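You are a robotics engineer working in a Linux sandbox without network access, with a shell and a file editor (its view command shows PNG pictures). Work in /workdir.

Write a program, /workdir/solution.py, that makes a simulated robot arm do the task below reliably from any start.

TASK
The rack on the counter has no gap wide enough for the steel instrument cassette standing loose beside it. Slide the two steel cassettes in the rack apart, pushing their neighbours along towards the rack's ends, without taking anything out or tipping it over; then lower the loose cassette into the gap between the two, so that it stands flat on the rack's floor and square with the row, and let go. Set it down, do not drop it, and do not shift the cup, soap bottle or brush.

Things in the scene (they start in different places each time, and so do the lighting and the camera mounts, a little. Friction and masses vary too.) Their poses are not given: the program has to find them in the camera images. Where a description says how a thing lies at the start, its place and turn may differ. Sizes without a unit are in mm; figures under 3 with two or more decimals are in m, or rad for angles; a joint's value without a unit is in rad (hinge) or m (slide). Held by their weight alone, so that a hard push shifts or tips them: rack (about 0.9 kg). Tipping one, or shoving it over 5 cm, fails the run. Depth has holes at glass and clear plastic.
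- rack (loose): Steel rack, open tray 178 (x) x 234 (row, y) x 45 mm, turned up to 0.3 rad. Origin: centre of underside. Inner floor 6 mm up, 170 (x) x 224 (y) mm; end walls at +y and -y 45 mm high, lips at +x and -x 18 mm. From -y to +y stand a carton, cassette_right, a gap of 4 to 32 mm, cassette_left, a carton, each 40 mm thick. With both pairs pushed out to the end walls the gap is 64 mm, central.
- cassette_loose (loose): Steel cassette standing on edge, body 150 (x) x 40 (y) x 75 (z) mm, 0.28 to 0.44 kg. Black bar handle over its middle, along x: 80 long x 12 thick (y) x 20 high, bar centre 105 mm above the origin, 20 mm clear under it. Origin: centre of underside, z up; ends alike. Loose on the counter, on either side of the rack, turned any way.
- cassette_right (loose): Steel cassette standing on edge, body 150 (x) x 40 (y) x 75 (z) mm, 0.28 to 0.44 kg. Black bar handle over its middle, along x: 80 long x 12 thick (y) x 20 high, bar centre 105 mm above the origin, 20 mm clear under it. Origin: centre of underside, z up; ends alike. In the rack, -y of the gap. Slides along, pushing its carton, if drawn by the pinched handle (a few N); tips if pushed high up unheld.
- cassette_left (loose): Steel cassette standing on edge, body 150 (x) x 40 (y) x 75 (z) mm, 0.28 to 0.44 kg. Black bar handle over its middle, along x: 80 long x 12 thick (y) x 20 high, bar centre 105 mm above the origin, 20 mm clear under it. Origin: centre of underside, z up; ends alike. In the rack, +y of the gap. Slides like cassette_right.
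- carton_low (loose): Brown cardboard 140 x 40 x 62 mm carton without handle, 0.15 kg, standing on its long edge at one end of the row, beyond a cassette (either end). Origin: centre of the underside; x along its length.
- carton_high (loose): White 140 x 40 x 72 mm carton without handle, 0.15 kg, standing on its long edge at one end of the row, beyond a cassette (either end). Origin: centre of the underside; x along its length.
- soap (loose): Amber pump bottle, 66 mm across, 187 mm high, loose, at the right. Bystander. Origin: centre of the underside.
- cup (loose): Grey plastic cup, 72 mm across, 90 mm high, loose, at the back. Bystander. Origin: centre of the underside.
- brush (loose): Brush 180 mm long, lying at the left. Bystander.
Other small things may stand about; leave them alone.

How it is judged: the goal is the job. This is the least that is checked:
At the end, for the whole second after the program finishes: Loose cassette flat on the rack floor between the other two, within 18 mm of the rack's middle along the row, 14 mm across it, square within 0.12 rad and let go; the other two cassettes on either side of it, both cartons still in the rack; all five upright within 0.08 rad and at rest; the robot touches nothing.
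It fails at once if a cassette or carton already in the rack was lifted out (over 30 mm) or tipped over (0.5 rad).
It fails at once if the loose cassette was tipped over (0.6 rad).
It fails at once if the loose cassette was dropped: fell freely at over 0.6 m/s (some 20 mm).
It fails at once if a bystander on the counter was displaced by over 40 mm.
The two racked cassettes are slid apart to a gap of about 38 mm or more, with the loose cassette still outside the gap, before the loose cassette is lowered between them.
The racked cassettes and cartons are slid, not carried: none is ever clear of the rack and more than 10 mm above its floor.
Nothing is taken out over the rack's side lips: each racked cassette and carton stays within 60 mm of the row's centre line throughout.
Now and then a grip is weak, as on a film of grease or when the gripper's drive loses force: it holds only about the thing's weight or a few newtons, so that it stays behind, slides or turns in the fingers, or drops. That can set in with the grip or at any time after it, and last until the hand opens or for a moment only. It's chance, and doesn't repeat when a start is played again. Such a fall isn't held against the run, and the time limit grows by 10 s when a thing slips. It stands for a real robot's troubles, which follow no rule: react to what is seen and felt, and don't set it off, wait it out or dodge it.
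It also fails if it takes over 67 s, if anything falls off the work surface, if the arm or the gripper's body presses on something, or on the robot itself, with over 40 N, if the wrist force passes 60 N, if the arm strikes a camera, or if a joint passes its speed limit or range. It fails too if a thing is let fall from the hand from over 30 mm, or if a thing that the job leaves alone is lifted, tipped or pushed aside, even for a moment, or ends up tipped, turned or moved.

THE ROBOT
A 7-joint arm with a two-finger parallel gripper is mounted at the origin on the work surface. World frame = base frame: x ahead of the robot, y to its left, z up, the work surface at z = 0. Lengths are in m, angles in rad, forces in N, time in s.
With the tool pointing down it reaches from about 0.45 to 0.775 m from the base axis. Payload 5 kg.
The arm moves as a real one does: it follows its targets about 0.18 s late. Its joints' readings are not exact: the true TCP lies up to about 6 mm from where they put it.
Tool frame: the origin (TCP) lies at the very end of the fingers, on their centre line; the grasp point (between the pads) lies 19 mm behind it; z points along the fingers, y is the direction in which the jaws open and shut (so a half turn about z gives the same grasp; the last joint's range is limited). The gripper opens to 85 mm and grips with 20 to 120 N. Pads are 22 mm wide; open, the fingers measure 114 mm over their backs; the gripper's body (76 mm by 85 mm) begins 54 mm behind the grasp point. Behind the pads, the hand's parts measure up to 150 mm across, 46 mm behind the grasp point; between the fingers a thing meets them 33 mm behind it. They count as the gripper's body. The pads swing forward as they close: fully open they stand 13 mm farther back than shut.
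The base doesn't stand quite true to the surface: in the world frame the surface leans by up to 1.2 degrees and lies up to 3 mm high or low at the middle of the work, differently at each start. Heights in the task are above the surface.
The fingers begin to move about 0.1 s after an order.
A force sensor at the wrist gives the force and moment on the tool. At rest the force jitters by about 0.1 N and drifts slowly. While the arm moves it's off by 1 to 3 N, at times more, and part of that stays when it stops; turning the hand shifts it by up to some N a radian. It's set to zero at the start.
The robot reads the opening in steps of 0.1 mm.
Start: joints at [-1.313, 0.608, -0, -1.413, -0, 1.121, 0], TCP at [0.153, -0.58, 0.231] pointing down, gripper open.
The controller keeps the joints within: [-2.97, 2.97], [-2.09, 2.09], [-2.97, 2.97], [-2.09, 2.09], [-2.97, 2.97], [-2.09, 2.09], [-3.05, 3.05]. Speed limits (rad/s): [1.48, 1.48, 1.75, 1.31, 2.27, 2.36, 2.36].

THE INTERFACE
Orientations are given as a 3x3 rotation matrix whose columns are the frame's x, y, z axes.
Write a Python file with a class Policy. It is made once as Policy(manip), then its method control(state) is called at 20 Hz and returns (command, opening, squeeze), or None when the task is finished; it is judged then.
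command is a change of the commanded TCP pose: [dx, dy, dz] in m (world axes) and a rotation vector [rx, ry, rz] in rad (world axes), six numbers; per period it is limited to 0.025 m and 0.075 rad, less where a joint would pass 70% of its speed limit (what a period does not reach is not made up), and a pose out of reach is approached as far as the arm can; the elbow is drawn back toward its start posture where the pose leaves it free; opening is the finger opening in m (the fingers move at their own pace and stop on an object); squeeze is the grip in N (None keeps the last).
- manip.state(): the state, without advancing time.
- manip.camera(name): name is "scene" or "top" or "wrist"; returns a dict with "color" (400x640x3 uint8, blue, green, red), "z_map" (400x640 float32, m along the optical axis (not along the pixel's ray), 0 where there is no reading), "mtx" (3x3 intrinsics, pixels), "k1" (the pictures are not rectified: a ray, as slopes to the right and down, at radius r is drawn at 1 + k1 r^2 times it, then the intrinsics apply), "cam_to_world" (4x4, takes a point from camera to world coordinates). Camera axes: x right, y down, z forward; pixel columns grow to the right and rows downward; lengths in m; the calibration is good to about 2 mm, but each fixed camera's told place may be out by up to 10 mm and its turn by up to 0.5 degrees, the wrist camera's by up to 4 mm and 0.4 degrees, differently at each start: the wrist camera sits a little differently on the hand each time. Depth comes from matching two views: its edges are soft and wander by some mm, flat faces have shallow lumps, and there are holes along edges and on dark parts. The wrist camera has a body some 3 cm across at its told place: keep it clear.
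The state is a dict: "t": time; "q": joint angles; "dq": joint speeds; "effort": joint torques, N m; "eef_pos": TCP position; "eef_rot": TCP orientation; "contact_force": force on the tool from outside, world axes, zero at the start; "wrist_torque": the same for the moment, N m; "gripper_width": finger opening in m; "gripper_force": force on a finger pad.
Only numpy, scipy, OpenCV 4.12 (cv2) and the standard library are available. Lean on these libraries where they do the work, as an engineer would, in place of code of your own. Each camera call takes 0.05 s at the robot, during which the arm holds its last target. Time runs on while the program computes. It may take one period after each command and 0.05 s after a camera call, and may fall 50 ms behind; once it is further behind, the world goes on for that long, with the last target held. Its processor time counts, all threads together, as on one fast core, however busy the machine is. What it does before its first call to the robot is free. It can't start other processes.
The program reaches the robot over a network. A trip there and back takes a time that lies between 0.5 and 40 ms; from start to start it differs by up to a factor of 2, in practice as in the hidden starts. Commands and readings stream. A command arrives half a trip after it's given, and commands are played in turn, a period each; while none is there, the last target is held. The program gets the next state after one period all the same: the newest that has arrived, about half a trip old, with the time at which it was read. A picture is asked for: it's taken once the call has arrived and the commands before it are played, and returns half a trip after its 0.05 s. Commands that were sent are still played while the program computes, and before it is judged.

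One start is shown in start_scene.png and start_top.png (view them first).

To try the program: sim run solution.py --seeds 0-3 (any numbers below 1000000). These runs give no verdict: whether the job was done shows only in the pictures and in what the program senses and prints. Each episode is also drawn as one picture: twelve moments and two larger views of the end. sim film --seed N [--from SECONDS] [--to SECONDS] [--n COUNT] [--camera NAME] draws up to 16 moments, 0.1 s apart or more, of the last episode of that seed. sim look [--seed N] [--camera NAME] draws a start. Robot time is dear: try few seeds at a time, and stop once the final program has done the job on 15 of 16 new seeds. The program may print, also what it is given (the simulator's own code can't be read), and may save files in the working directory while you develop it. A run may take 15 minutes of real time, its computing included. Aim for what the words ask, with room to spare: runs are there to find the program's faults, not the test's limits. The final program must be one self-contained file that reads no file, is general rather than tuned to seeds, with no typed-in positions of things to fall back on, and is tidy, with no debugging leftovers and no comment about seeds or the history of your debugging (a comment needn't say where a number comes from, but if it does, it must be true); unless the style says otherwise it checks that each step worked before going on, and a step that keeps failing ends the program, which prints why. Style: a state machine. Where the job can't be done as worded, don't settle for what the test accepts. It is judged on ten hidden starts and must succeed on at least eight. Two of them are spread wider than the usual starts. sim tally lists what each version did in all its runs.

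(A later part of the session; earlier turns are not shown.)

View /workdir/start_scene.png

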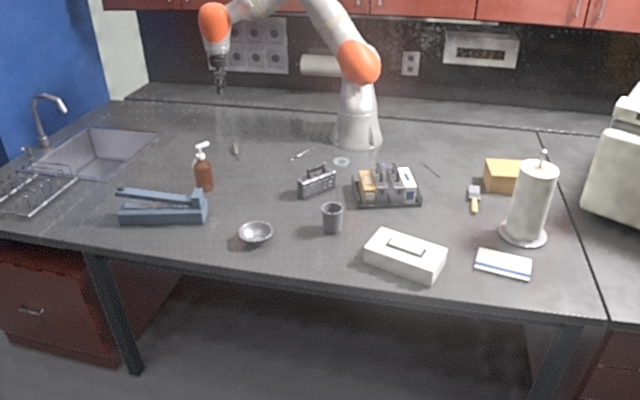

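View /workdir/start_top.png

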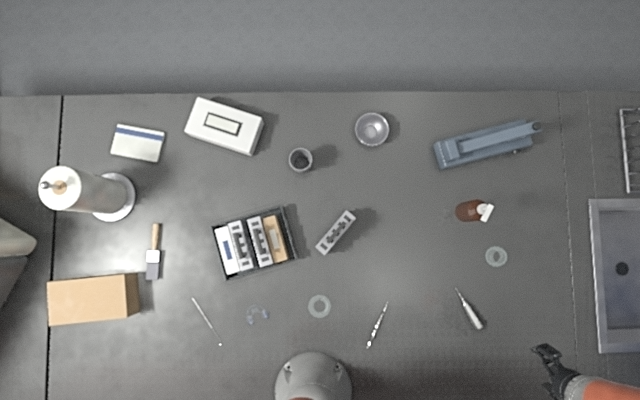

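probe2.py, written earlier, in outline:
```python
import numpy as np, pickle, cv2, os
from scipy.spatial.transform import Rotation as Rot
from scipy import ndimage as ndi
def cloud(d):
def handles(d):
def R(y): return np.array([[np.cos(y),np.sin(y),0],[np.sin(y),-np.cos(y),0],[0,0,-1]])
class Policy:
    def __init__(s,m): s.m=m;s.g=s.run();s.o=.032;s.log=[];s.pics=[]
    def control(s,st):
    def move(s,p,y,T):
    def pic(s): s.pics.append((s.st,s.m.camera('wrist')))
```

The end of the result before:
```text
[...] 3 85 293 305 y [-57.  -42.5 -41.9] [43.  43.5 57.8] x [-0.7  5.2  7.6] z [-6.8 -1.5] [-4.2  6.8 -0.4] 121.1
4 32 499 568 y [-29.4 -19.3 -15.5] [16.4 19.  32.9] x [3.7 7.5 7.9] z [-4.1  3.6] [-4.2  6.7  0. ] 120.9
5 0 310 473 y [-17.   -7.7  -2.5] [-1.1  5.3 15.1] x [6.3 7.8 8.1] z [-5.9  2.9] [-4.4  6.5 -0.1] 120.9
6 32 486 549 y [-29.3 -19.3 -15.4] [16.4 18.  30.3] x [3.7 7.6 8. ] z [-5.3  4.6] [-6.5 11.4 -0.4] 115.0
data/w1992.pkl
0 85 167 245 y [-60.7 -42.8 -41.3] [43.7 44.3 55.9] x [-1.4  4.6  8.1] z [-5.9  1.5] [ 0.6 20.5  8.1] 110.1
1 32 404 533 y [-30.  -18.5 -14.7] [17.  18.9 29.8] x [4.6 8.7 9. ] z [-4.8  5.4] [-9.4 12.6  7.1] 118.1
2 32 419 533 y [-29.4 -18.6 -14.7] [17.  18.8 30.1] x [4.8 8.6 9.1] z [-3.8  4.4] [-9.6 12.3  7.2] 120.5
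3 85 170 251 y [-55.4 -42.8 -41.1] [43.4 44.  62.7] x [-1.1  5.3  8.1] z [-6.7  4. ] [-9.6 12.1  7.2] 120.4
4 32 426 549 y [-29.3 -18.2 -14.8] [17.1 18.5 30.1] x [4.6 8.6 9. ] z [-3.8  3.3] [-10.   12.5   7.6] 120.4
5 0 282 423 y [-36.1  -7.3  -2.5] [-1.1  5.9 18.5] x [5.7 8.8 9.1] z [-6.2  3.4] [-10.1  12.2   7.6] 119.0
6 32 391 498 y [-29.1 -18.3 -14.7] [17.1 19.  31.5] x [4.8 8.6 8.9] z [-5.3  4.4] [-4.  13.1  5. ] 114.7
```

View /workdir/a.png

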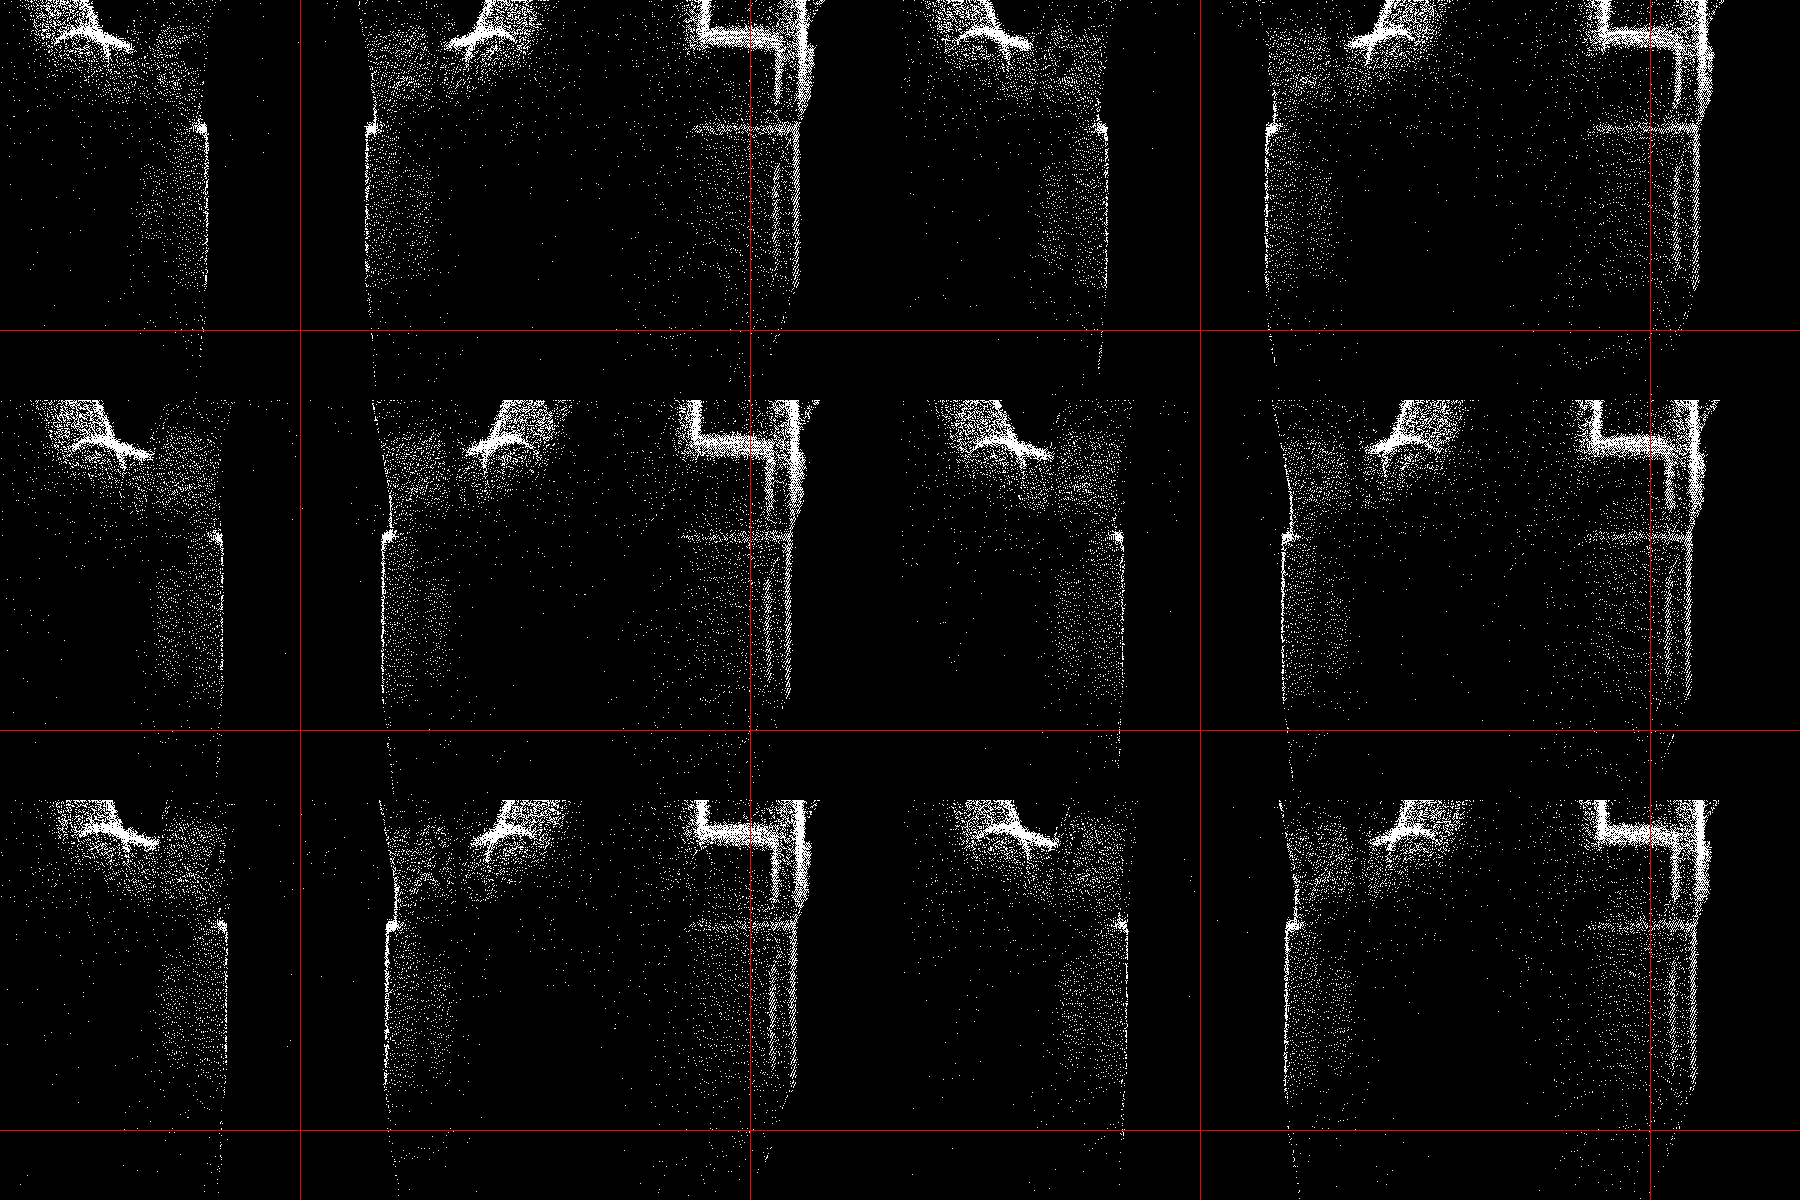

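```bash
cd /workdir; cat > v4.py <<'E'
import pickle,cv2,numpy as np,sys,glob
from probe2 import cloud
ims=[]
for f in sorted(glob.glob('data/w*.pkl')):
    top,pics,log=pickle.load(open(f,'rb'))
    st,d=pics[2]
    W=cloud(d);ok=d['z_map']>0
    Q=W[ok][::7];A=np.c_[Q[:,:2],np.ones(len(Q))];m=abs(Q[:,2])<.025
    for t in (.01,.005,.003,.002):
        c=np.linalg.lstsq(A[m],Q[m,2],rcond=None)[0];m=abs(A@c-Q[:,2])<t
    h=(W[...,2]-W[...,:2]@c[:2]-c[2])[ok]*1e3
    P=((W[ok]-st['eef_pos'])@st['eef_rot'])*1e3
    im=np.zeros((660,1700,3),'u1')
    g=(abs(P[:,1])<140)&(abs(P[:,0]-30)<105)&(h>3)&(h<130)
    col=cv2.applyColorMap((h[g]*1.9).astype('u1')[:,None],cv2.COLORMAP_TURBO)[:,0]
    im[(330-(P[g,0]-30)*3).astype(int),(P[g,1]*3+425).astype(int)]=col
    g&=abs(P[:,0]-30)<60
    im[(600-h[g]*3).astype(int),(P[g,1]*3+1275).astype(int)]=255
    ims.append(cv2.dilate(im,np.ones((2,2))))
    for s in log[::40]:
        q=s['q'];w=s['eef_pos']-s['eef_rot'][:,2]*.30-[0,0,.36]
        print(round(np.linalg.norm(w)-np.sqrt(.42**2+.4**2+2*.42*.4*np.cos(q[3])),4),end=' ')
    print(np.abs([s['dq'] for s in log]).max(0)/[1.48,1.48,1.75,1.31,2.27,2.36,2.36])
cv2.imwrite('a.png',np.vstack(ims[:2]))
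E
python3 v4.py
```

View /workdir/a.png

```text
0.0002 0.0002 0.0002 0.0001 0.0001 0.0001 0.0001 [0.31528443 0.182563   0.11499377 0.36066942 0.0464465  0.10126695
 0.08030098]
0.0002 0.0003 0.0002 0.0001 0.0001 0.0001 0.0001 [0.50800175 0.29162976 0.23826533 0.45093269 0.08481592 0.1072957
 0.2579439 ]
0.0002 0.0003 0.0003 0.0002 0.0001 0.0002 0.0001 [0.50485683 0.34033677 0.30610352 0.50413119 0.10416002 0.11677338
 0.27613263]
```

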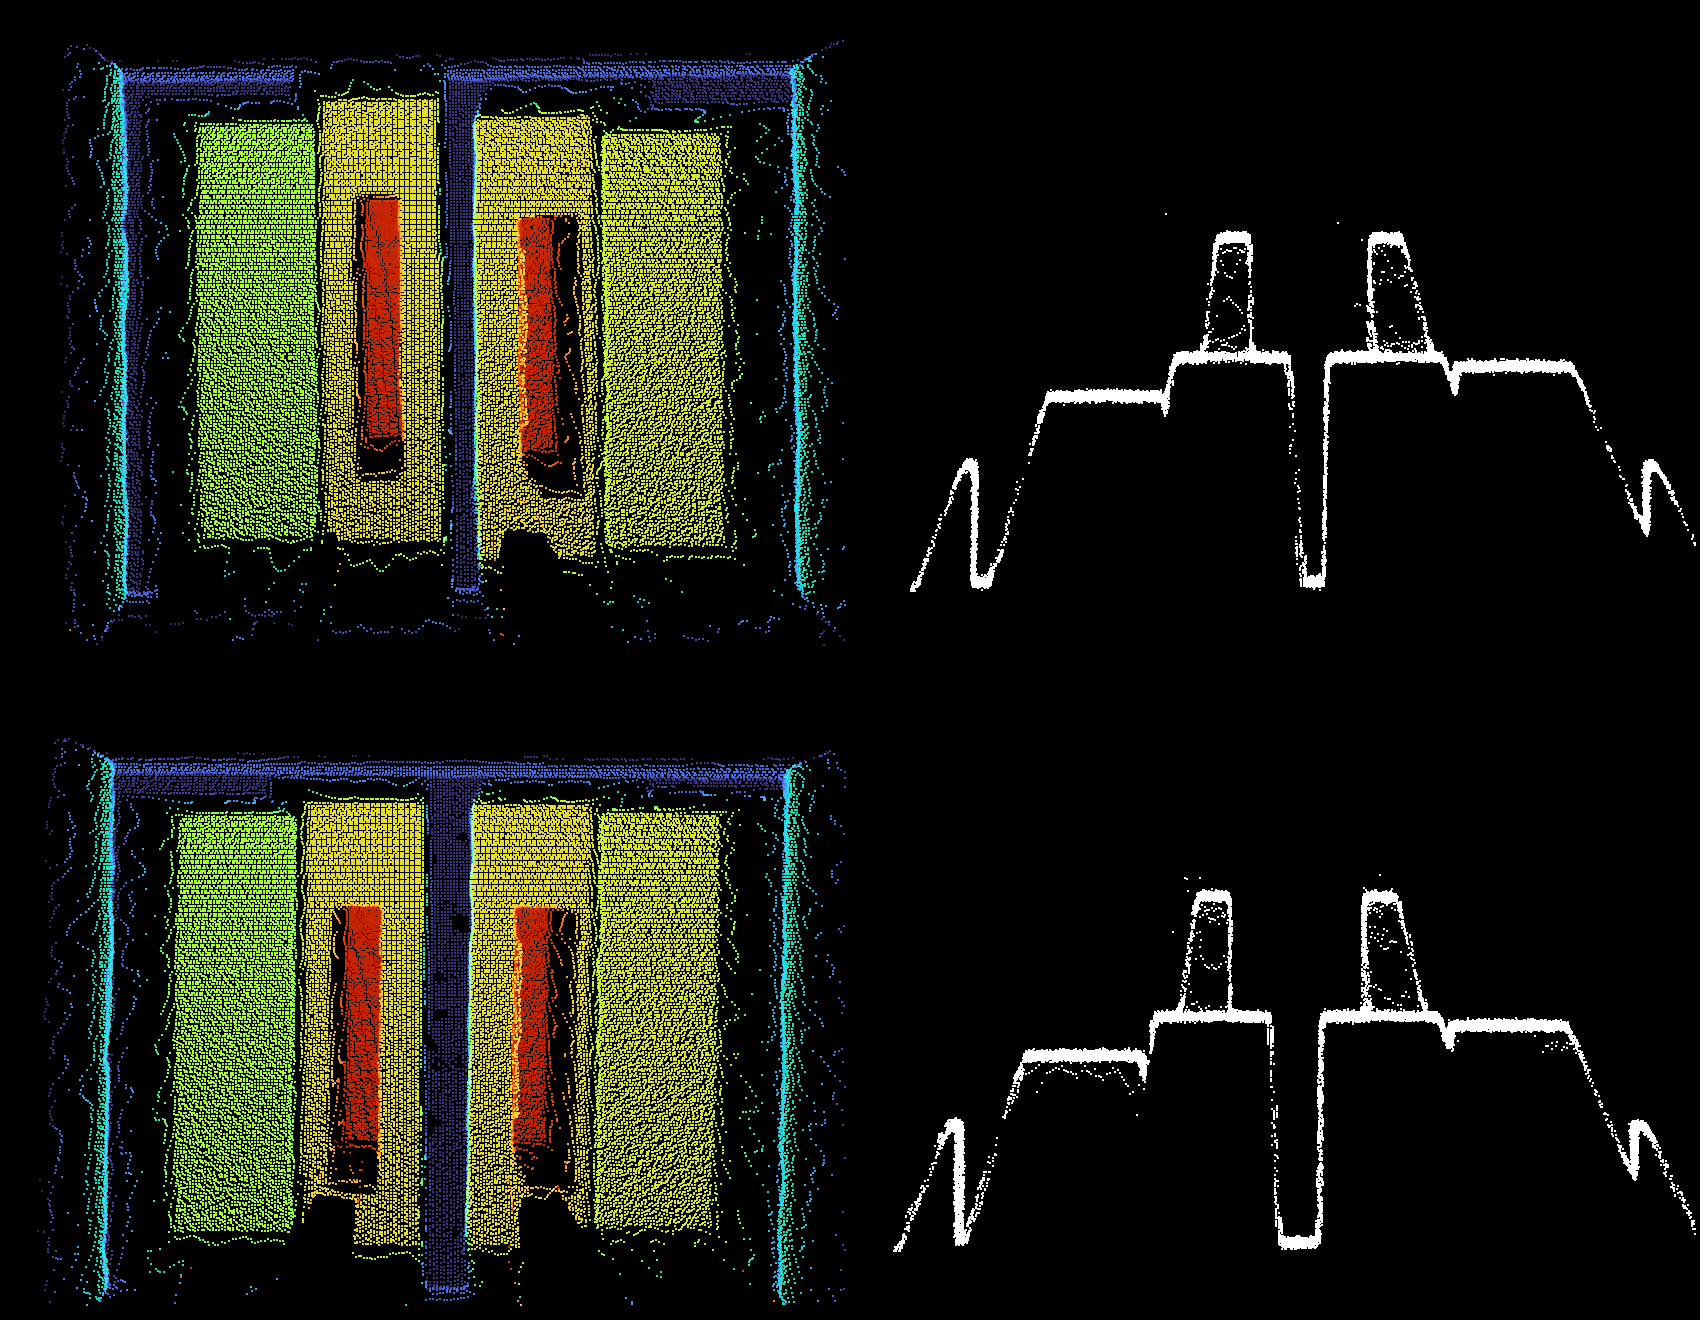

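```bash
cd /workdir; cat > solution.py <<'E'
"""Make room in the rack and stand the loose cassette in the gap.

The top camera finds the three cassette handles roughly, and the wrist camera
measures each thing just before it is touched. Poses are 4x4 matrices in the
world frame; a thing's origin is the centre of its underside, with z up.
"""
import cv2
import numpy as np
from scipy import ndimage
from scipy.optimize import least_squares
from scipy.spatial.transform import Rotation

PERIOD = 0.05

# Cassette and rack.
BODY_TOP = 0.075
BAR_TOP = 0.115
BAR_THICKNESS = 0.012
THICKNESS = 0.040
FLOOR = 0.006
WALL_Y = 0.112          # inner face of an end wall
LIP_X = 0.0865          # middle of a side lip
PARKED_Y = 0.052        # a racked cassette's centre with its carton at the wall

# Arm.
SHOULDER = np.array([0.0, 0.0, 0.36])
UPPER_ARM, FOREARM, WRIST_TO_TCP = 0.42, 0.40, 0.30
MAX_REACH = 0.775
JOINT_RATE = 0.55       # for the base and the elbow
TURN_RATE = 0.9

# How the job is done.
OPEN = 0.031            # clears a handle and, outside the fingers, the next one
SQUEEZE = 80.0
GRIP_Z = 0.084          # TCP above a gripped cassette's underside
HOVER_Z = 0.135         # the same, with the fingertips just over the handle
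LOOK_Z = 0.21
LOOK_BACK = 0.04        # keeps the fingers out of the wrist camera's way
CARRY_Z = 0.138         # carried cassette's underside, over the racked handles
WALL_MARGIN = 0.0015
PARKED_TOLERANCE = 0.005
MAX_TRIES = 3


class Failure(Exception):
    """The job cannot go on."""


# ------------------------------------------------------------------ geometry

def pose(x=0.0, y=0.0, z=0.0, yaw=0.0):
    T = np.eye(4)
    T[:3, :3] = Rotation.from_euler("z", yaw).as_matrix()
    T[:3, 3] = x, y, z
    return T


def tool_at(x=0.0, y=0.0, z=0.0):
    """The tool pointing down at a place in a thing's frame, jaws along its y."""
    return pose(x, y, z) @ np.diag([1.0, -1.0, -1.0, 1.0])


def transform(T, points):
    return points @ T[:3, :3].T.astype(points.dtype) + T[:3, 3].astype(points.dtype)


def relative(frame, T):
    return np.linalg.inv(frame) @ T


def yaw_of(T):
    return np.arctan2(T[1, 0], T[0, 0])


def tilt_of(T):
    return np.arccos(min(1.0, abs(T[2, 2])))


def distance(A, B):
    return np.linalg.norm(A[:3, 3] - B[:3, 3])


def turn_between(A, B):
    return Rotation.from_matrix(B[:3, :3] @ A[:3, :3].T).as_rotvec()


def facing(T, yaw):
    """The pose, or its half turn, whichever is nearer to the given yaw."""
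    return T if np.cos(yaw_of(T) - yaw) >= 0 else T @ pose(yaw=np.pi)


def fit_plane(points, tolerances):
    """Frame on the plane z = ax + by + c that most of the points lie on."""
    A = np.c_[points[:, :2], np.ones(len(points))]
    z = points[:, 2]
    error = z - np.median(z)
    for tolerance in tolerances:
        near = np.abs(error) < tolerance
        a, b, c = plane = np.linalg.lstsq(A[near], z[near], rcond=None)[0]
        error = z - A @ plane
    T = pose(z=c)
    T[:3, :3] = Rotation.from_euler("xy", [np.arctan(b), -np.arctan(a)]).as_matrix()
    return T


def elbow_angle(tool):
    reach = np.linalg.norm(tool[:3, 3] - WRIST_TO_TCP * tool[:3, 2] - SHOULDER)
    cosine = (reach**2 - UPPER_ARM**2 - FOREARM**2) / (2 * UPPER_ARM * FOREARM)
    return np.arccos(np.clip(cosine, -1.0, 0.99))


def plan_path(start, goal, speed, around_base):
    """One tool pose per period, easing in and out, within the arm's speeds."""
    turn = Rotation.from_matrix(start[:3, :3].T @ goal[:3, :3]).as_rotvec()

    def sample(shares):
        ends = np.array([start[:3, 3], goal[:3, 3]])
        if around_base:
            ends[:, :2] = np.c_[np.hypot(ends[:, 0], ends[:, 1]),
                                np.arctan2(ends[:, 1], ends[:, 0])]
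        p = ends[0] + np.outer(shares, ends[1] - ends[0])
        if around_base:
            p[:, :2] = p[:, :1] * np.c_[np.cos(p[:, 1]), np.sin(p[:, 1])]
        poses = np.tile(np.eye(4), (len(shares), 1, 1))
        poses[:, :3, :3] = start[:3, :3] @ Rotation.from_rotvec(np.outer(shares, turn)).as_matrix()
        poses[:, :3, 3] = p
        return poses

    def eased(steps):
        u = np.linspace(0.0, 1.0, steps + 1)
        return u * u * (3 - 2 * u)

    pieces = 20
    trial = sample(eased(pieces))
    bearing = np.arctan2(trial[:, 1, 3], trial[:, 0, 3])
    wrist = np.unwrap([yaw_of(T) for T in trial]) - bearing
    duration = pieces * max(
        np.linalg.norm(np.diff(trial[:, :3, 3], axis=0), axis=1).max() / speed,
        np.abs(np.diff(bearing)).max() / JOINT_RATE,
        np.abs(np.diff([elbow_angle(T) for T in trial])).max() / JOINT_RATE,
        np.abs(np.diff(wrist)).max() / TURN_RATE)
    duration = max(duration, 1.5 * np.linalg.norm(turn) / TURN_RATE, 0.25)
    return sample(eased(int(np.ceil(duration / PERIOD)))[1:])


# ---------------------------------------------------------------- perception

class Camera:
    """Turns one camera's depth pictures into points."""

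    def __init__(self, manip, name):
        self.manip, self.name = manip, name
        self.rays = None
        self.correction = np.zeros(3)   # to its told place, in camera axes

    def capture(self):
        """World points per pixel, and which of them lie on a real surface."""
        shot = self.manip.camera(self.name)
        depth = cv2.medianBlur(shot["z_map"], 3)
        if self.rays is None:
            v, u = np.indices(depth.shape, dtype=np.float32)
            slopes = cv2.undistortPoints(np.dstack([u, v]).reshape(-1, 1, 2), shot["mtx"],
                                         np.array([shot["k1"], 0.0, 0.0, 0.0]))
            self.rays = np.dstack([slopes.reshape(*depth.shape, 2), np.ones_like(depth)])
        self.pose = shot["cam_to_world"] @ pose(*self.correction)
        points = cv2.transform(self.rays * depth[..., None], self.pose[:3])
        jump = cv2.morphologyEx(depth, cv2.MORPH_GRADIENT, np.ones((3, 3), np.uint8))
        return points, (depth > 0) & (jump < 0.045 * depth)


class View:
    """A depth picture in the frame of the counter that it shows."""

    def __init__(self, camera):
        points, self.valid = camera.capture()
        some = points[::5, ::5][self.valid[::5, ::5]].astype(float)
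        some = some[(np.abs(some[:, 2]) < 0.03) & (np.hypot(some[:, 0], some[:, 1]) < 0.95)]
        if len(some) < 200:
            raise Failure(f"the {camera.name} camera does not see the counter")
        self.counter = fit_plane(some, (0.015, 0.008, 0.004, 0.003))
        self.points = cv2.transform(points, np.linalg.inv(self.counter)[:3])
        self.height = self.points[..., 2]

    def between(self, low, high):
        return self.valid & (self.height > low) & (self.height < high)

    def cassettes(self):
        """Poses of the standing cassettes: a handle bar over a flat, lower body."""
        labels, _ = ndimage.label(self.between(BAR_TOP - 0.015, BAR_TOP + 0.02), np.ones((3, 3)))
        bodies = self.points[self.between(BODY_TOP - 0.015, BODY_TOP + 0.02)].astype(float)
        found = []
        for label, box in enumerate(ndimage.find_objects(labels), 1):
            bar = self.points[box][labels[box] == label].astype(float)
            if len(bar) < 25:
                continue
            top = np.percentile(bar[:, 2], 70)
            flat = bar[bar[:, 2] > top - 0.005, :2]
            axis = np.linalg.eigh(np.cov(flat.T))[1][:, 1]
            T = pose(*flat.mean(axis=0), top - BAR_TOP, np.arctan2(axis[1], axis[0]))
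            low, high = np.percentile(transform(np.linalg.inv(T), bar)[bar[:, 2] > top - 0.005],
                                      [2, 98], axis=0)
            length, width = (high - low)[:2]
            if not (0.06 < length < 0.095 and width < 0.022):
                continue
            T = T @ pose(*(low + high)[:2] / 2)
            body = transform(np.linalg.inv(T), bodies)
            body = body[(np.abs(body[:, 0]) < 0.07) & (np.abs(body[:, 1]) < 0.016)
                        & (np.abs(body[:, 2] - BODY_TOP) < 0.012)]
            if min(np.sum(body[:, 0] > 0.045), np.sum(body[:, 0] < -0.045)) >= 8:
                found.append((self.counter @ T, tilt_of(fit_plane(body, (0.012, 0.004)))))
        return found

    def rack(self, guess):
        """Rack pose fitted to its end walls and side lips, or None if too little shows."""
        guess = relative(self.counter, guess)
        guess = pose(*guess[:2, 3], yaw=yaw_of(guess))

        def near_rack(low, high):
            p = transform(np.linalg.inv(guess), self.points[self.between(low, high)].astype(float))
            return p[(np.abs(p[:, 0]) < 0.11) & (np.abs(p[:, 1]) < 0.15), :2]

        walls, lips = near_rack(0.024, 0.043), near_rack(0.014, 0.021)
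        walls, lips = walls[np.abs(walls[:, 1]) > 0.075], lips[np.abs(lips[:, 0]) > 0.065]
        if min(len(walls), len(lips)) < 30:
            return None

        def misfit(x, y, yaw):
            c, s = np.cos(yaw), np.sin(yaw)
            return (np.abs((walls - [x, y]) @ [-s, c]) - WALL_Y,
                    np.abs((lips - [x, y]) @ [c, s]) - LIP_X)

        shifts = np.arange(-0.035, 0.035, 0.002)
        votes = [[np.sum(np.abs(e) < 0.003) for e in misfit(d, d, 0.0)] for d in shifts]
        y, x = shifts[np.argmax(votes, axis=0)]
        fit = least_squares(lambda v: np.concatenate(misfit(*v)), [x, y, 0.0],
                            loss="cauchy", f_scale=0.001, x_scale=[1, 1, 10], max_nfev=20).x
        if min(np.sum(np.abs(e) < 0.002) for e in misfit(*fit)) < 25:
            return None
        return self.counter @ guess @ pose(fit[0], fit[1], yaw=fit[2])


def jaw_centre(points, opening):
    """Where the middle between the open pads appears along tool y, or None."""
    pads = points[(np.abs(points[:, 0]) < 0.008) & (points[:, 2] > -0.045) & (points[:, 2] < -0.018)]
    faces = [pads[np.abs(pads[:, 1] - side * opening / 2) < 0.007, 1] for side in (-1, 1)]
    if min(map(len, faces)) < 20:
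        return None
    return np.mean([np.median(face) for face in faces])


def held_cassette(points):
    """Tool pose in the held cassette's frame, from points in the tool frame, or None."""
    p = transform(np.linalg.inv(tool_at(z=GRIP_Z)).astype(float), points)
    front = p[(p[:, 0] > 0.046) & (p[:, 0] < 0.1) & (np.abs(p[:, 1]) < 0.016)
              & (np.abs(p[:, 2] - BODY_TOP + 0.005) < 0.03)]
    if len(front) < 200:
        return None
    lid = fit_plane(front, (0.01, 0.003, 0.0015)) @ pose(z=-BODY_TOP)
    p = transform(np.linalg.inv(lid), p)
    top = p[(np.abs(p[:, 2] - BODY_TOP) < 0.002) & (np.abs(p[:, 1]) < 0.016) & (p[:, 0] < 0.11)]
    end = np.percentile(top[:, 0], 99.5)
    return relative(lid @ pose(x=end - 0.0735), tool_at(z=GRIP_Z))


# ------------------------------------------------------------- state machine

class Policy:
    """Each state is a generator that yields arm commands and returns the next state."""

    def __init__(self, manip):
        self.top, self.wrist = Camera(manip, "top"), Camera(manip, "wrist")
        self.state = None
        self.target = None          # commanded tool pose
        self.opening = 0.085
        self.rack = None
        self.racked = {}            # side (-1 right, +1 left) -> pose
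        self.loose = None
        self.side = None            # of the cassette being slid
        self.grip = None            # tool pose in the held cassette's frame
        self.tries = {}
        self.machine = self.run()

    def control(self, state):
        self.state = state
        command = next(self.machine, None)
        return None if command is None else (command, self.opening, SQUEEZE)

    def run(self):
        self.target = self.tool
        step = self.survey
        try:
            while step is not None:
                self.say(step.__name__)
                step = yield from step()
            self.say("done: the cassette stands in the gap")
        except Failure as reason:
            self.say(f"giving up in {step.__name__}: {reason}")

    def say(self, text):
        print(f"{self.state['t']:5.1f} s  {text}")

    def retry(self, problem):
        """Note a problem; one that keeps coming back ends the program."""
        self.tries[problem] = self.tries.get(problem, 0) + 1
        if self.tries[problem] > MAX_TRIES:
            raise Failure(problem)
        self.say(f"  {problem}; trying again")

    # ---- sensing

    @property
    def tool(self):
        T = pose(*self.state["eef_pos"])
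        T[:3, :3] = self.state["eef_rot"]
        return T

    @property
    def force(self):
        return np.array(self.state["contact_force"])

    def pinching(self):
        return abs(self.state["gripper_width"] - BAR_THICKNESS) < 0.003

    def points_in_tool_frame(self):
        points, valid = self.wrist.capture()
        return transform(np.linalg.inv(self.tool), points[valid].astype(float))

    def force_guard(self, limit):
        """A test for whether the force has changed by more than the limit since now."""
        before = self.force
        return lambda: np.linalg.norm(self.force - before) > limit

    # ---- motion

    def command(self, goal):
        step = np.r_[goal[:3, 3] - self.target[:3, 3], turn_between(self.target, goal)]
        self.target = goal
        return step

    def wait(self, seconds):
        for _ in range(round(seconds / PERIOD)):
            yield np.zeros(6)

    def move(self, goal, speed, stop=None, around_base=False):
        """Follow a path to the goal; False if the stop test ended it early."""
        for waypoint in plan_path(self.target, goal, speed, around_base):
            if stop and stop():
                yield self.command(self.tool)
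                return False
            yield self.command(waypoint)
        return True

    def settle(self, stop=None):
        """Wait for the lagging arm to come to rest; False if the stop test came first."""
        for period in range(24):
            if stop and stop():
                yield self.command(self.tool)
                return False
            before = self.tool
            yield np.zeros(6)
            if period >= 3 and distance(before, self.tool) < 0.0001:
                break
        return True

    def reach(self, goal, speed, stop=None):
        return (yield from self.move(goal, speed, stop)) and (yield from self.settle(stop))

    def travel(self, goal, stop=None):
        """Move through free space and make up whatever the controller left out."""
        for _ in range(MAX_TRIES):
            if not ((yield from self.move(goal, 0.35, stop, around_base=True))
                    and (yield from self.settle(stop))):
                return False
            if distance(self.tool, goal) < 0.0015 and np.linalg.norm(turn_between(self.tool, goal)) < 0.01:
                return True
            self.target = self.tool
        raise Failure("the arm does not reach its goal")

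    def look_at(self, thing):
        goal = thing @ tool_at(x=-LOOK_BACK, z=LOOK_Z)
        goal[:2, 3] *= min(1.0, MAX_REACH / np.hypot(*goal[:2, 3]))
        yield from self.travel(goal)
        return View(self.wrist)

    def set_fingers(self, opening):
        self.opening = opening
        yield from self.wait(0.25)
        for _ in range(30):
            before = self.state["gripper_width"]
            yield from self.wait(0.1)
            if abs(self.state["gripper_width"] - before) < 0.0003:
                break

    def pinch(self, cassette):
        """Come down astride a handle and close on it; False if that failed."""
        yield from self.travel(cassette @ tool_at(z=HOVER_Z))
        if not (yield from self.reach(cassette @ tool_at(z=GRIP_Z), 0.08, self.force_guard(5.0))):
            return False
        self.unloaded = self.force
        yield from self.set_fingers(0.0)
        return self.pinching()

    def let_go(self):
        """Open the fingers and draw them straight up, clear of the handles."""
        yield from self.set_fingers(OPEN)
        yield from self.move(self.target @ pose(z=-0.06), 0.15)

    # ---- states

    def survey(self):
        """Calibrate the wrist camera on the pads; find the cassettes from above."""
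        for _ in range(MAX_TRIES):
            offset = jaw_centre(self.points_in_tool_frame(), self.state["gripper_width"])
            if offset is not None:
                break
            yield from self.wait(PERIOD)
        else:
            raise Failure("the wrist camera does not see the pads")
        self.wrist.correction = relative(self.wrist.pose, self.tool)[:3, 1] * -offset
        self.opening = OPEN
        yield from self.wait(PERIOD)

        while True:
            found = [facing(T, 0.0) for T, _ in View(self.top).cassettes()]
            pairs = [(a, b) for a in found for b in found
                     if 0.035 < relative(a, b)[1, 3] < 0.115 and abs(relative(a, b)[0, 3]) < 0.03
                     and abs(yaw_of(relative(a, b))) < 0.2]
            if len(found) == 3 and pairs:
                break
            self.retry("the top camera does not show two racked cassettes and a loose one")
            yield from self.wait(PERIOD)
        right, left = min(pairs, key=lambda pair: distance(*pair))
        across = relative(right, left)
        self.rack = right @ pose(*across[:2, 3] / 2, -FLOOR, yaw_of(across) / 2)
        self.loose = next(T for T in found if T is not right and T is not left)
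        yield from self.move(self.target @ pose(z=-0.02), 0.2)
        return self.inspect_rack

    def inspect_rack(self):
        """Measure the rack and its cassettes, and pick one that is not yet at its end."""
        view = yield from self.look_at(self.rack)
        rack = view.rack(self.rack)
        row = self.cassettes_in_rack(view, self.rack if rack is None else rack)
        if rack is None or len(row) != 2:
            self.retry("the wrist camera does not show the rack with two cassettes")
            return self.inspect_rack
        self.rack = rack
        self.racked = {-1: row[0][0], 1: row[1][0]}
        short = {side: PARKED_Y - side * relative(rack, T)[1, 3] for side, T in self.racked.items()}
        self.say(f"  gap {1000 * (2 * PARKED_Y - THICKNESS - sum(short.values())):.0f} mm")
        self.side = max(short, key=short.get)
        return self.slide if short[self.side] > PARKED_TOLERANCE else self.pick

    @staticmethod
    def cassettes_in_rack(view, rack):
        """(pose, tilt) of each cassette in the rack, from right to left."""
        row = [(facing(T, yaw_of(rack)), tilt) for T, tilt in view.cassettes()
               if np.all(np.abs(relative(rack, T)[:2, 3]) < [0.06, WALL_Y])]
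        return sorted(row, key=lambda item: relative(rack, item[0])[1, 3])

    def slide(self):
        """Draw one racked cassette by its handle until its carton is at the end wall."""
        cassette = self.racked[self.side]
        if not (yield from self.pinch(cassette)):
            self.retry("missed a racked handle")
        else:
            x, _, z = relative(self.rack, cassette)[:3, 3]
            goal = self.rack @ tool_at(x, self.side * (PARKED_Y - WALL_MARGIN), z + GRIP_Z)
            blocked = self.force_guard(10.0)
            if not (yield from self.reach(goal, 0.03, lambda: blocked() or not self.pinching())):
                self.retry("a slide was cut short")
        yield from self.let_go()
        return self.inspect_rack

    def pick(self):
        """Measure the loose cassette, pinch its handle and raise it a little."""
        view = yield from self.look_at(facing(self.loose, yaw_of(self.rack)))
        near = [T for T, _ in view.cassettes() if distance(T, self.loose) < 0.08]
        if not near:
            self.retry("the wrist camera does not show the loose cassette standing")
            return self.pick
        self.loose = facing(min(near, key=lambda T: distance(T, self.loose)), yaw_of(self.tool))
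        if (yield from self.pinch(self.loose)):
            yield from self.reach(self.loose @ tool_at(z=GRIP_Z + 0.012), 0.05)
            self.grip = held_cassette(self.points_in_tool_frame())
            if self.pinching() and self.grip is not None:
                return self.carry
        self.retry("missed the loose handle")
        yield from self.let_go()
        return self.pick

    def in_gap(self, height):
        """Tool pose that holds the cassette over the middle of the gap."""
        y = np.mean([relative(self.rack, T)[1, 3] for T in self.racked.values()])
        return self.rack @ pose(y=y, z=height) @ tool_at(z=GRIP_Z)

    def carry(self):
        yield from self.move(self.loose @ tool_at(z=GRIP_Z + CARRY_Z), 0.2)
        yield from self.travel(self.in_gap(CARRY_Z))
        self.grip = held_cassette(self.points_in_tool_frame())
        if not self.pinching():
            raise Failure("dropped")
        return self.lower

    def lower(self):
        touch = self.force_guard(5.0)
        yield from self.reach(self.in_gap(FLOOR + 0.006), 0.15, touch)
        self.grip = held_cassette(self.points_in_tool_frame())
        touch = self.force_guard(5.0)
        yield from self.reach(self.in_gap(FLOOR - 0.005), 0.008, touch)
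        yield from self.let_go()
        return self.verify

    def verify(self):
        view = yield from self.look_at(self.rack)
        rack = view.rack(self.rack)
        for T, tilt in self.cassettes_in_rack(view, rack):
            T = relative(rack, T)
            self.say(f"{T[:3, 3] * 1000} {yaw_of(T)} {tilt}")
E
cat > devtail.py <<'E'

import pickle as _pk, time as _tm, os as _os
_P=Policy
class _M:
    def __init__(s,m,o): s.m,s.o=m,o
    def camera(s,n):
        d=s.m.camera(n); s.o.pics.append((n,s.o.state,d)); return d
class Policy(_P):
    def __init__(s,m):
        s.pics=[];s.log=[];s.msgs=[];np.set_printoptions(precision=2,suppress=True)
        _P.__init__(s,_M(m,s))
    def say(s,t):
        s.msgs.append((s.state['t'],t)); _P.say(s,t)
    def control(s,st):
        try: r=_P.control(s,st)
        except Exception:
            import traceback; print(traceback.format_exc()); r=None
        s.log.append((st,s.target,s.opening))
        if r is None:
            k=int(abs(s.pics[0][2]['z_map'][:200].sum())*7+s.pics[1][2]['z_map'].sum())%100000
            print('log',k)
            _pk.dump((s.pics,s.log,s.msgs),open(f'/workdir/data/r{k}.pkl','wb'))
        return r
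E
cat > t1.py <<'E'
import pickle,glob,numpy as np,time
import solution as S
np.set_printoptions(precision=2,suppress=True)
class M:
    def __init__(s,d): s.d=d
    def camera(s,n): return s.d
def show(c): return [(T[:3,3]*1e3,round(float(S.yaw_of(S.facing(T,0))),3),round(float(t),3)) for T,t in c]
for f in sorted(glob.glob('data/p*.pkl')):
    d=pickle.load(open(f,'rb'));t=time.time()
    print(show(S.View(S.Camera(M(d['top']),'top')).cassettes()),round(time.time()-t,3))
    p,v=S.Camera(M(d['wrist']),'w').capture();st=d['st']
    print('  jaw',S.jaw_centre((p[v]-st['eef_pos'])@st['eef_rot'],st['gripper_width']))
for f in sorted(glob.glob('data/w*.pkl')):
    top,pics,log=pickle.load(open(f,'rb'))
    for k in(0,1,2,3,6):
        st,d=pics[k];cam=S.Camera(M(d),'w');p,v=cam.capture()
        print(k,'jaw',S.jaw_centre((p[v]-st['eef_pos'])@st['eef_rot'],st['gripper_width']))
        t=time.time();V=S.View(cam);c=V.cassettes();print(show(c))
        if len(c)==2:
            g=S.facing(c[0][0],0).copy();g[:3,3]=(c[0][0][:3,3]+c[1][0][:3,3])/2
            r=V.rack(g);print('  rack',show([(r,0)]),round(time.time()-t,3))
E
python3 t1.py
```

```text
[(array([ 629.05, -174.86,    1.08]), -0.571, 0.01), (array([556.39, 203.13,  13.74]), -0.239, 0.053), (array([544.05, 148.63,  12.11]), -0.229, 0.016)] 0.032
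  jaw 0.0007301066695713163
[(array([ 520.68, -167.18,    5.47]), 0.081, 0.057), (array([ 520.2 , -231.79,    5.88]), 0.051, 0.014), (array([459.  , 187.72,  -1.49]), -1.547, 0.014)] 0.021
  jaw 0.0003466026459860924
[(array([ 605.72, -188.02,   -0.37]), 0.231, 0.061), (array([ 597.94, -138.52,   -0.47]), 0.271, 0.016), (array([453.56, 242.58,  -1.51]), 1.297, 0.071)] 0.021
  jaw -0.00251160399745267
[(array([582.64, -71.68,   2.48]), -1.3, 0.028), (array([464.41, 169.41,  10.38]), 0.201, 0.018), (array([445.71, 233.55,  11.67]), 0.193, 0.102)] 0.021
  jaw 0.00149653283368726
[(array([ 651.45, -255.86,    1.75]), 1.427, 0.009), (array([528.04, 126.18,   9.34]), -0.1, 0.063), (array([520.08,  57.67,   9.44]), -0.032, 0.057)] 0.02
  jaw 0.0014688429518535141
[(array([548.23, -89.84,  -8.13]), -1.566, 0.007), (array([473.63, 234.99,  -1.59]), -0.237, 0.022), (array([457.01, 178.2 ,  -1.31]), -0.232, 0.01)] 0.02
  jaw 0.00029105358253201166
[(array([664.45, 123.45,  -6.76]), -0.872, 0.046), (array([ 523.98, -202.8 ,   -6.23]), -0.136, 0.046), (array([ 516.28, -261.9 ,   -7.8 ]), -0.061, 0.034)] 0.021
  jaw 0.001089257472100924
[(array([ 602.5 , -141.51,    0.05]), -0.19, 0.016), (array([ 593.03, -200.42,   -1.34]), -0.134, 0.002), (array([517.55, 109.34,  -3.05]), 1.174, 0.016)] 0.02
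  jaw -0.0009878256584382392
0 jaw -0.00246225408910632
[]
1 jaw -0.0025074227785112316
[(array([ 600.14, -149.53,    5.09]), 0.266, 0.001), (array([ 608.48, -200.02,    4.66]), 0.269, 0.003)]
  rack [(array([ 605.12, -175.46,   -1.11]), 0.266, 0.0)] 0.014
2 jaw -0.0026364494754146407
[(array([ 601.18, -149.37,    5.02]), 0.27, 0.002), (array([ 608.99, -199.97,    4.61]), 0.269, 0.004)]
  rack [(array([ 605.26, -175.48,   -1.17]), 0.266, 0.0)] 0.01
3 jaw -0.0024982250231929543
[(array([ 601.11, -149.39,    5.02]), 0.265, 0.001), (array([ 609.31, -199.82,    4.66]), 0.275, 0.007)]
  rack [(array([ 605.3 , -175.54,   -1.18]), 0.267, 0.0)] 0.011
6 jaw -0.0024849694203742997
[(array([455.48, 225.99,   1.56]), 1.299, 0.002)]
0 jaw 0.0007305509088618573
[]
1 jaw 0.00017249792917753935
[(array([542.2 , 197.59,   4.93]), -0.255, 0.002), (array([529.02, 143.8 ,   4.52]), -0.239, 0.004)]
  rack [(array([533.97, 171.01,  -1.76]), -0.251, 0.0)] 0.01
2 jaw 0.00028336695798217987
[(array([542.58, 198.  ,   5.22]), -0.247, 0.001), (array([528.77, 144.27,   4.8 ]), -0.25, 0.008)]
  rack [(array([533.96, 171.24,  -1.49]), -0.253, 0.0)] 0.011
3 jaw 0.0006872782522671823
[(array([542.67, 198.06,   5.22]), -0.252, 0.001), (array([528.76, 144.23,   4.77]), -0.245, 0.002)]
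  rack [(array([533.98, 171.15,  -1.51]), -0.254, 0.0)] 0.01
6 jaw 0.00033294787693397866
[(array([ 615.66, -177.17,   -6.  ]), -0.58, 0.004)]
0 jaw 0.0014803565934574173
[]
1 jaw 0.0010343071409507085
[(array([570.2 , -75.21,   0.86]), -1.318, 0.001), (array([449.34, 163.93,  10.9 ]), 0.228, 0.003), (array([433.41, 226.  ,  11.8 ]), 0.22, 0.005)]
2 jaw 0.0010392294411701898
[(array([450.06, 163.69,  10.8 ]), 0.229, 0.002), (array([434.91, 225.7 ,  11.85]), 0.215, 0.009)]
  rack [(array([442.83, 196.97,   5.36]), 0.228, 0.0)] 0.01
3 jaw 0.0014995276318265395
[(array([449.41, 163.43,  10.74]), 0.228, 0.005), (array([433.81, 225.47,  11.79]), 0.216, 0.004)]
  rack [(array([442.67, 196.88,   5.32]), 0.227, 0.0)] 0.011
6 jaw 0.0010859214842526069
[(array([572.3 , -75.18,   1.84]), -1.305, 0.002)]
```

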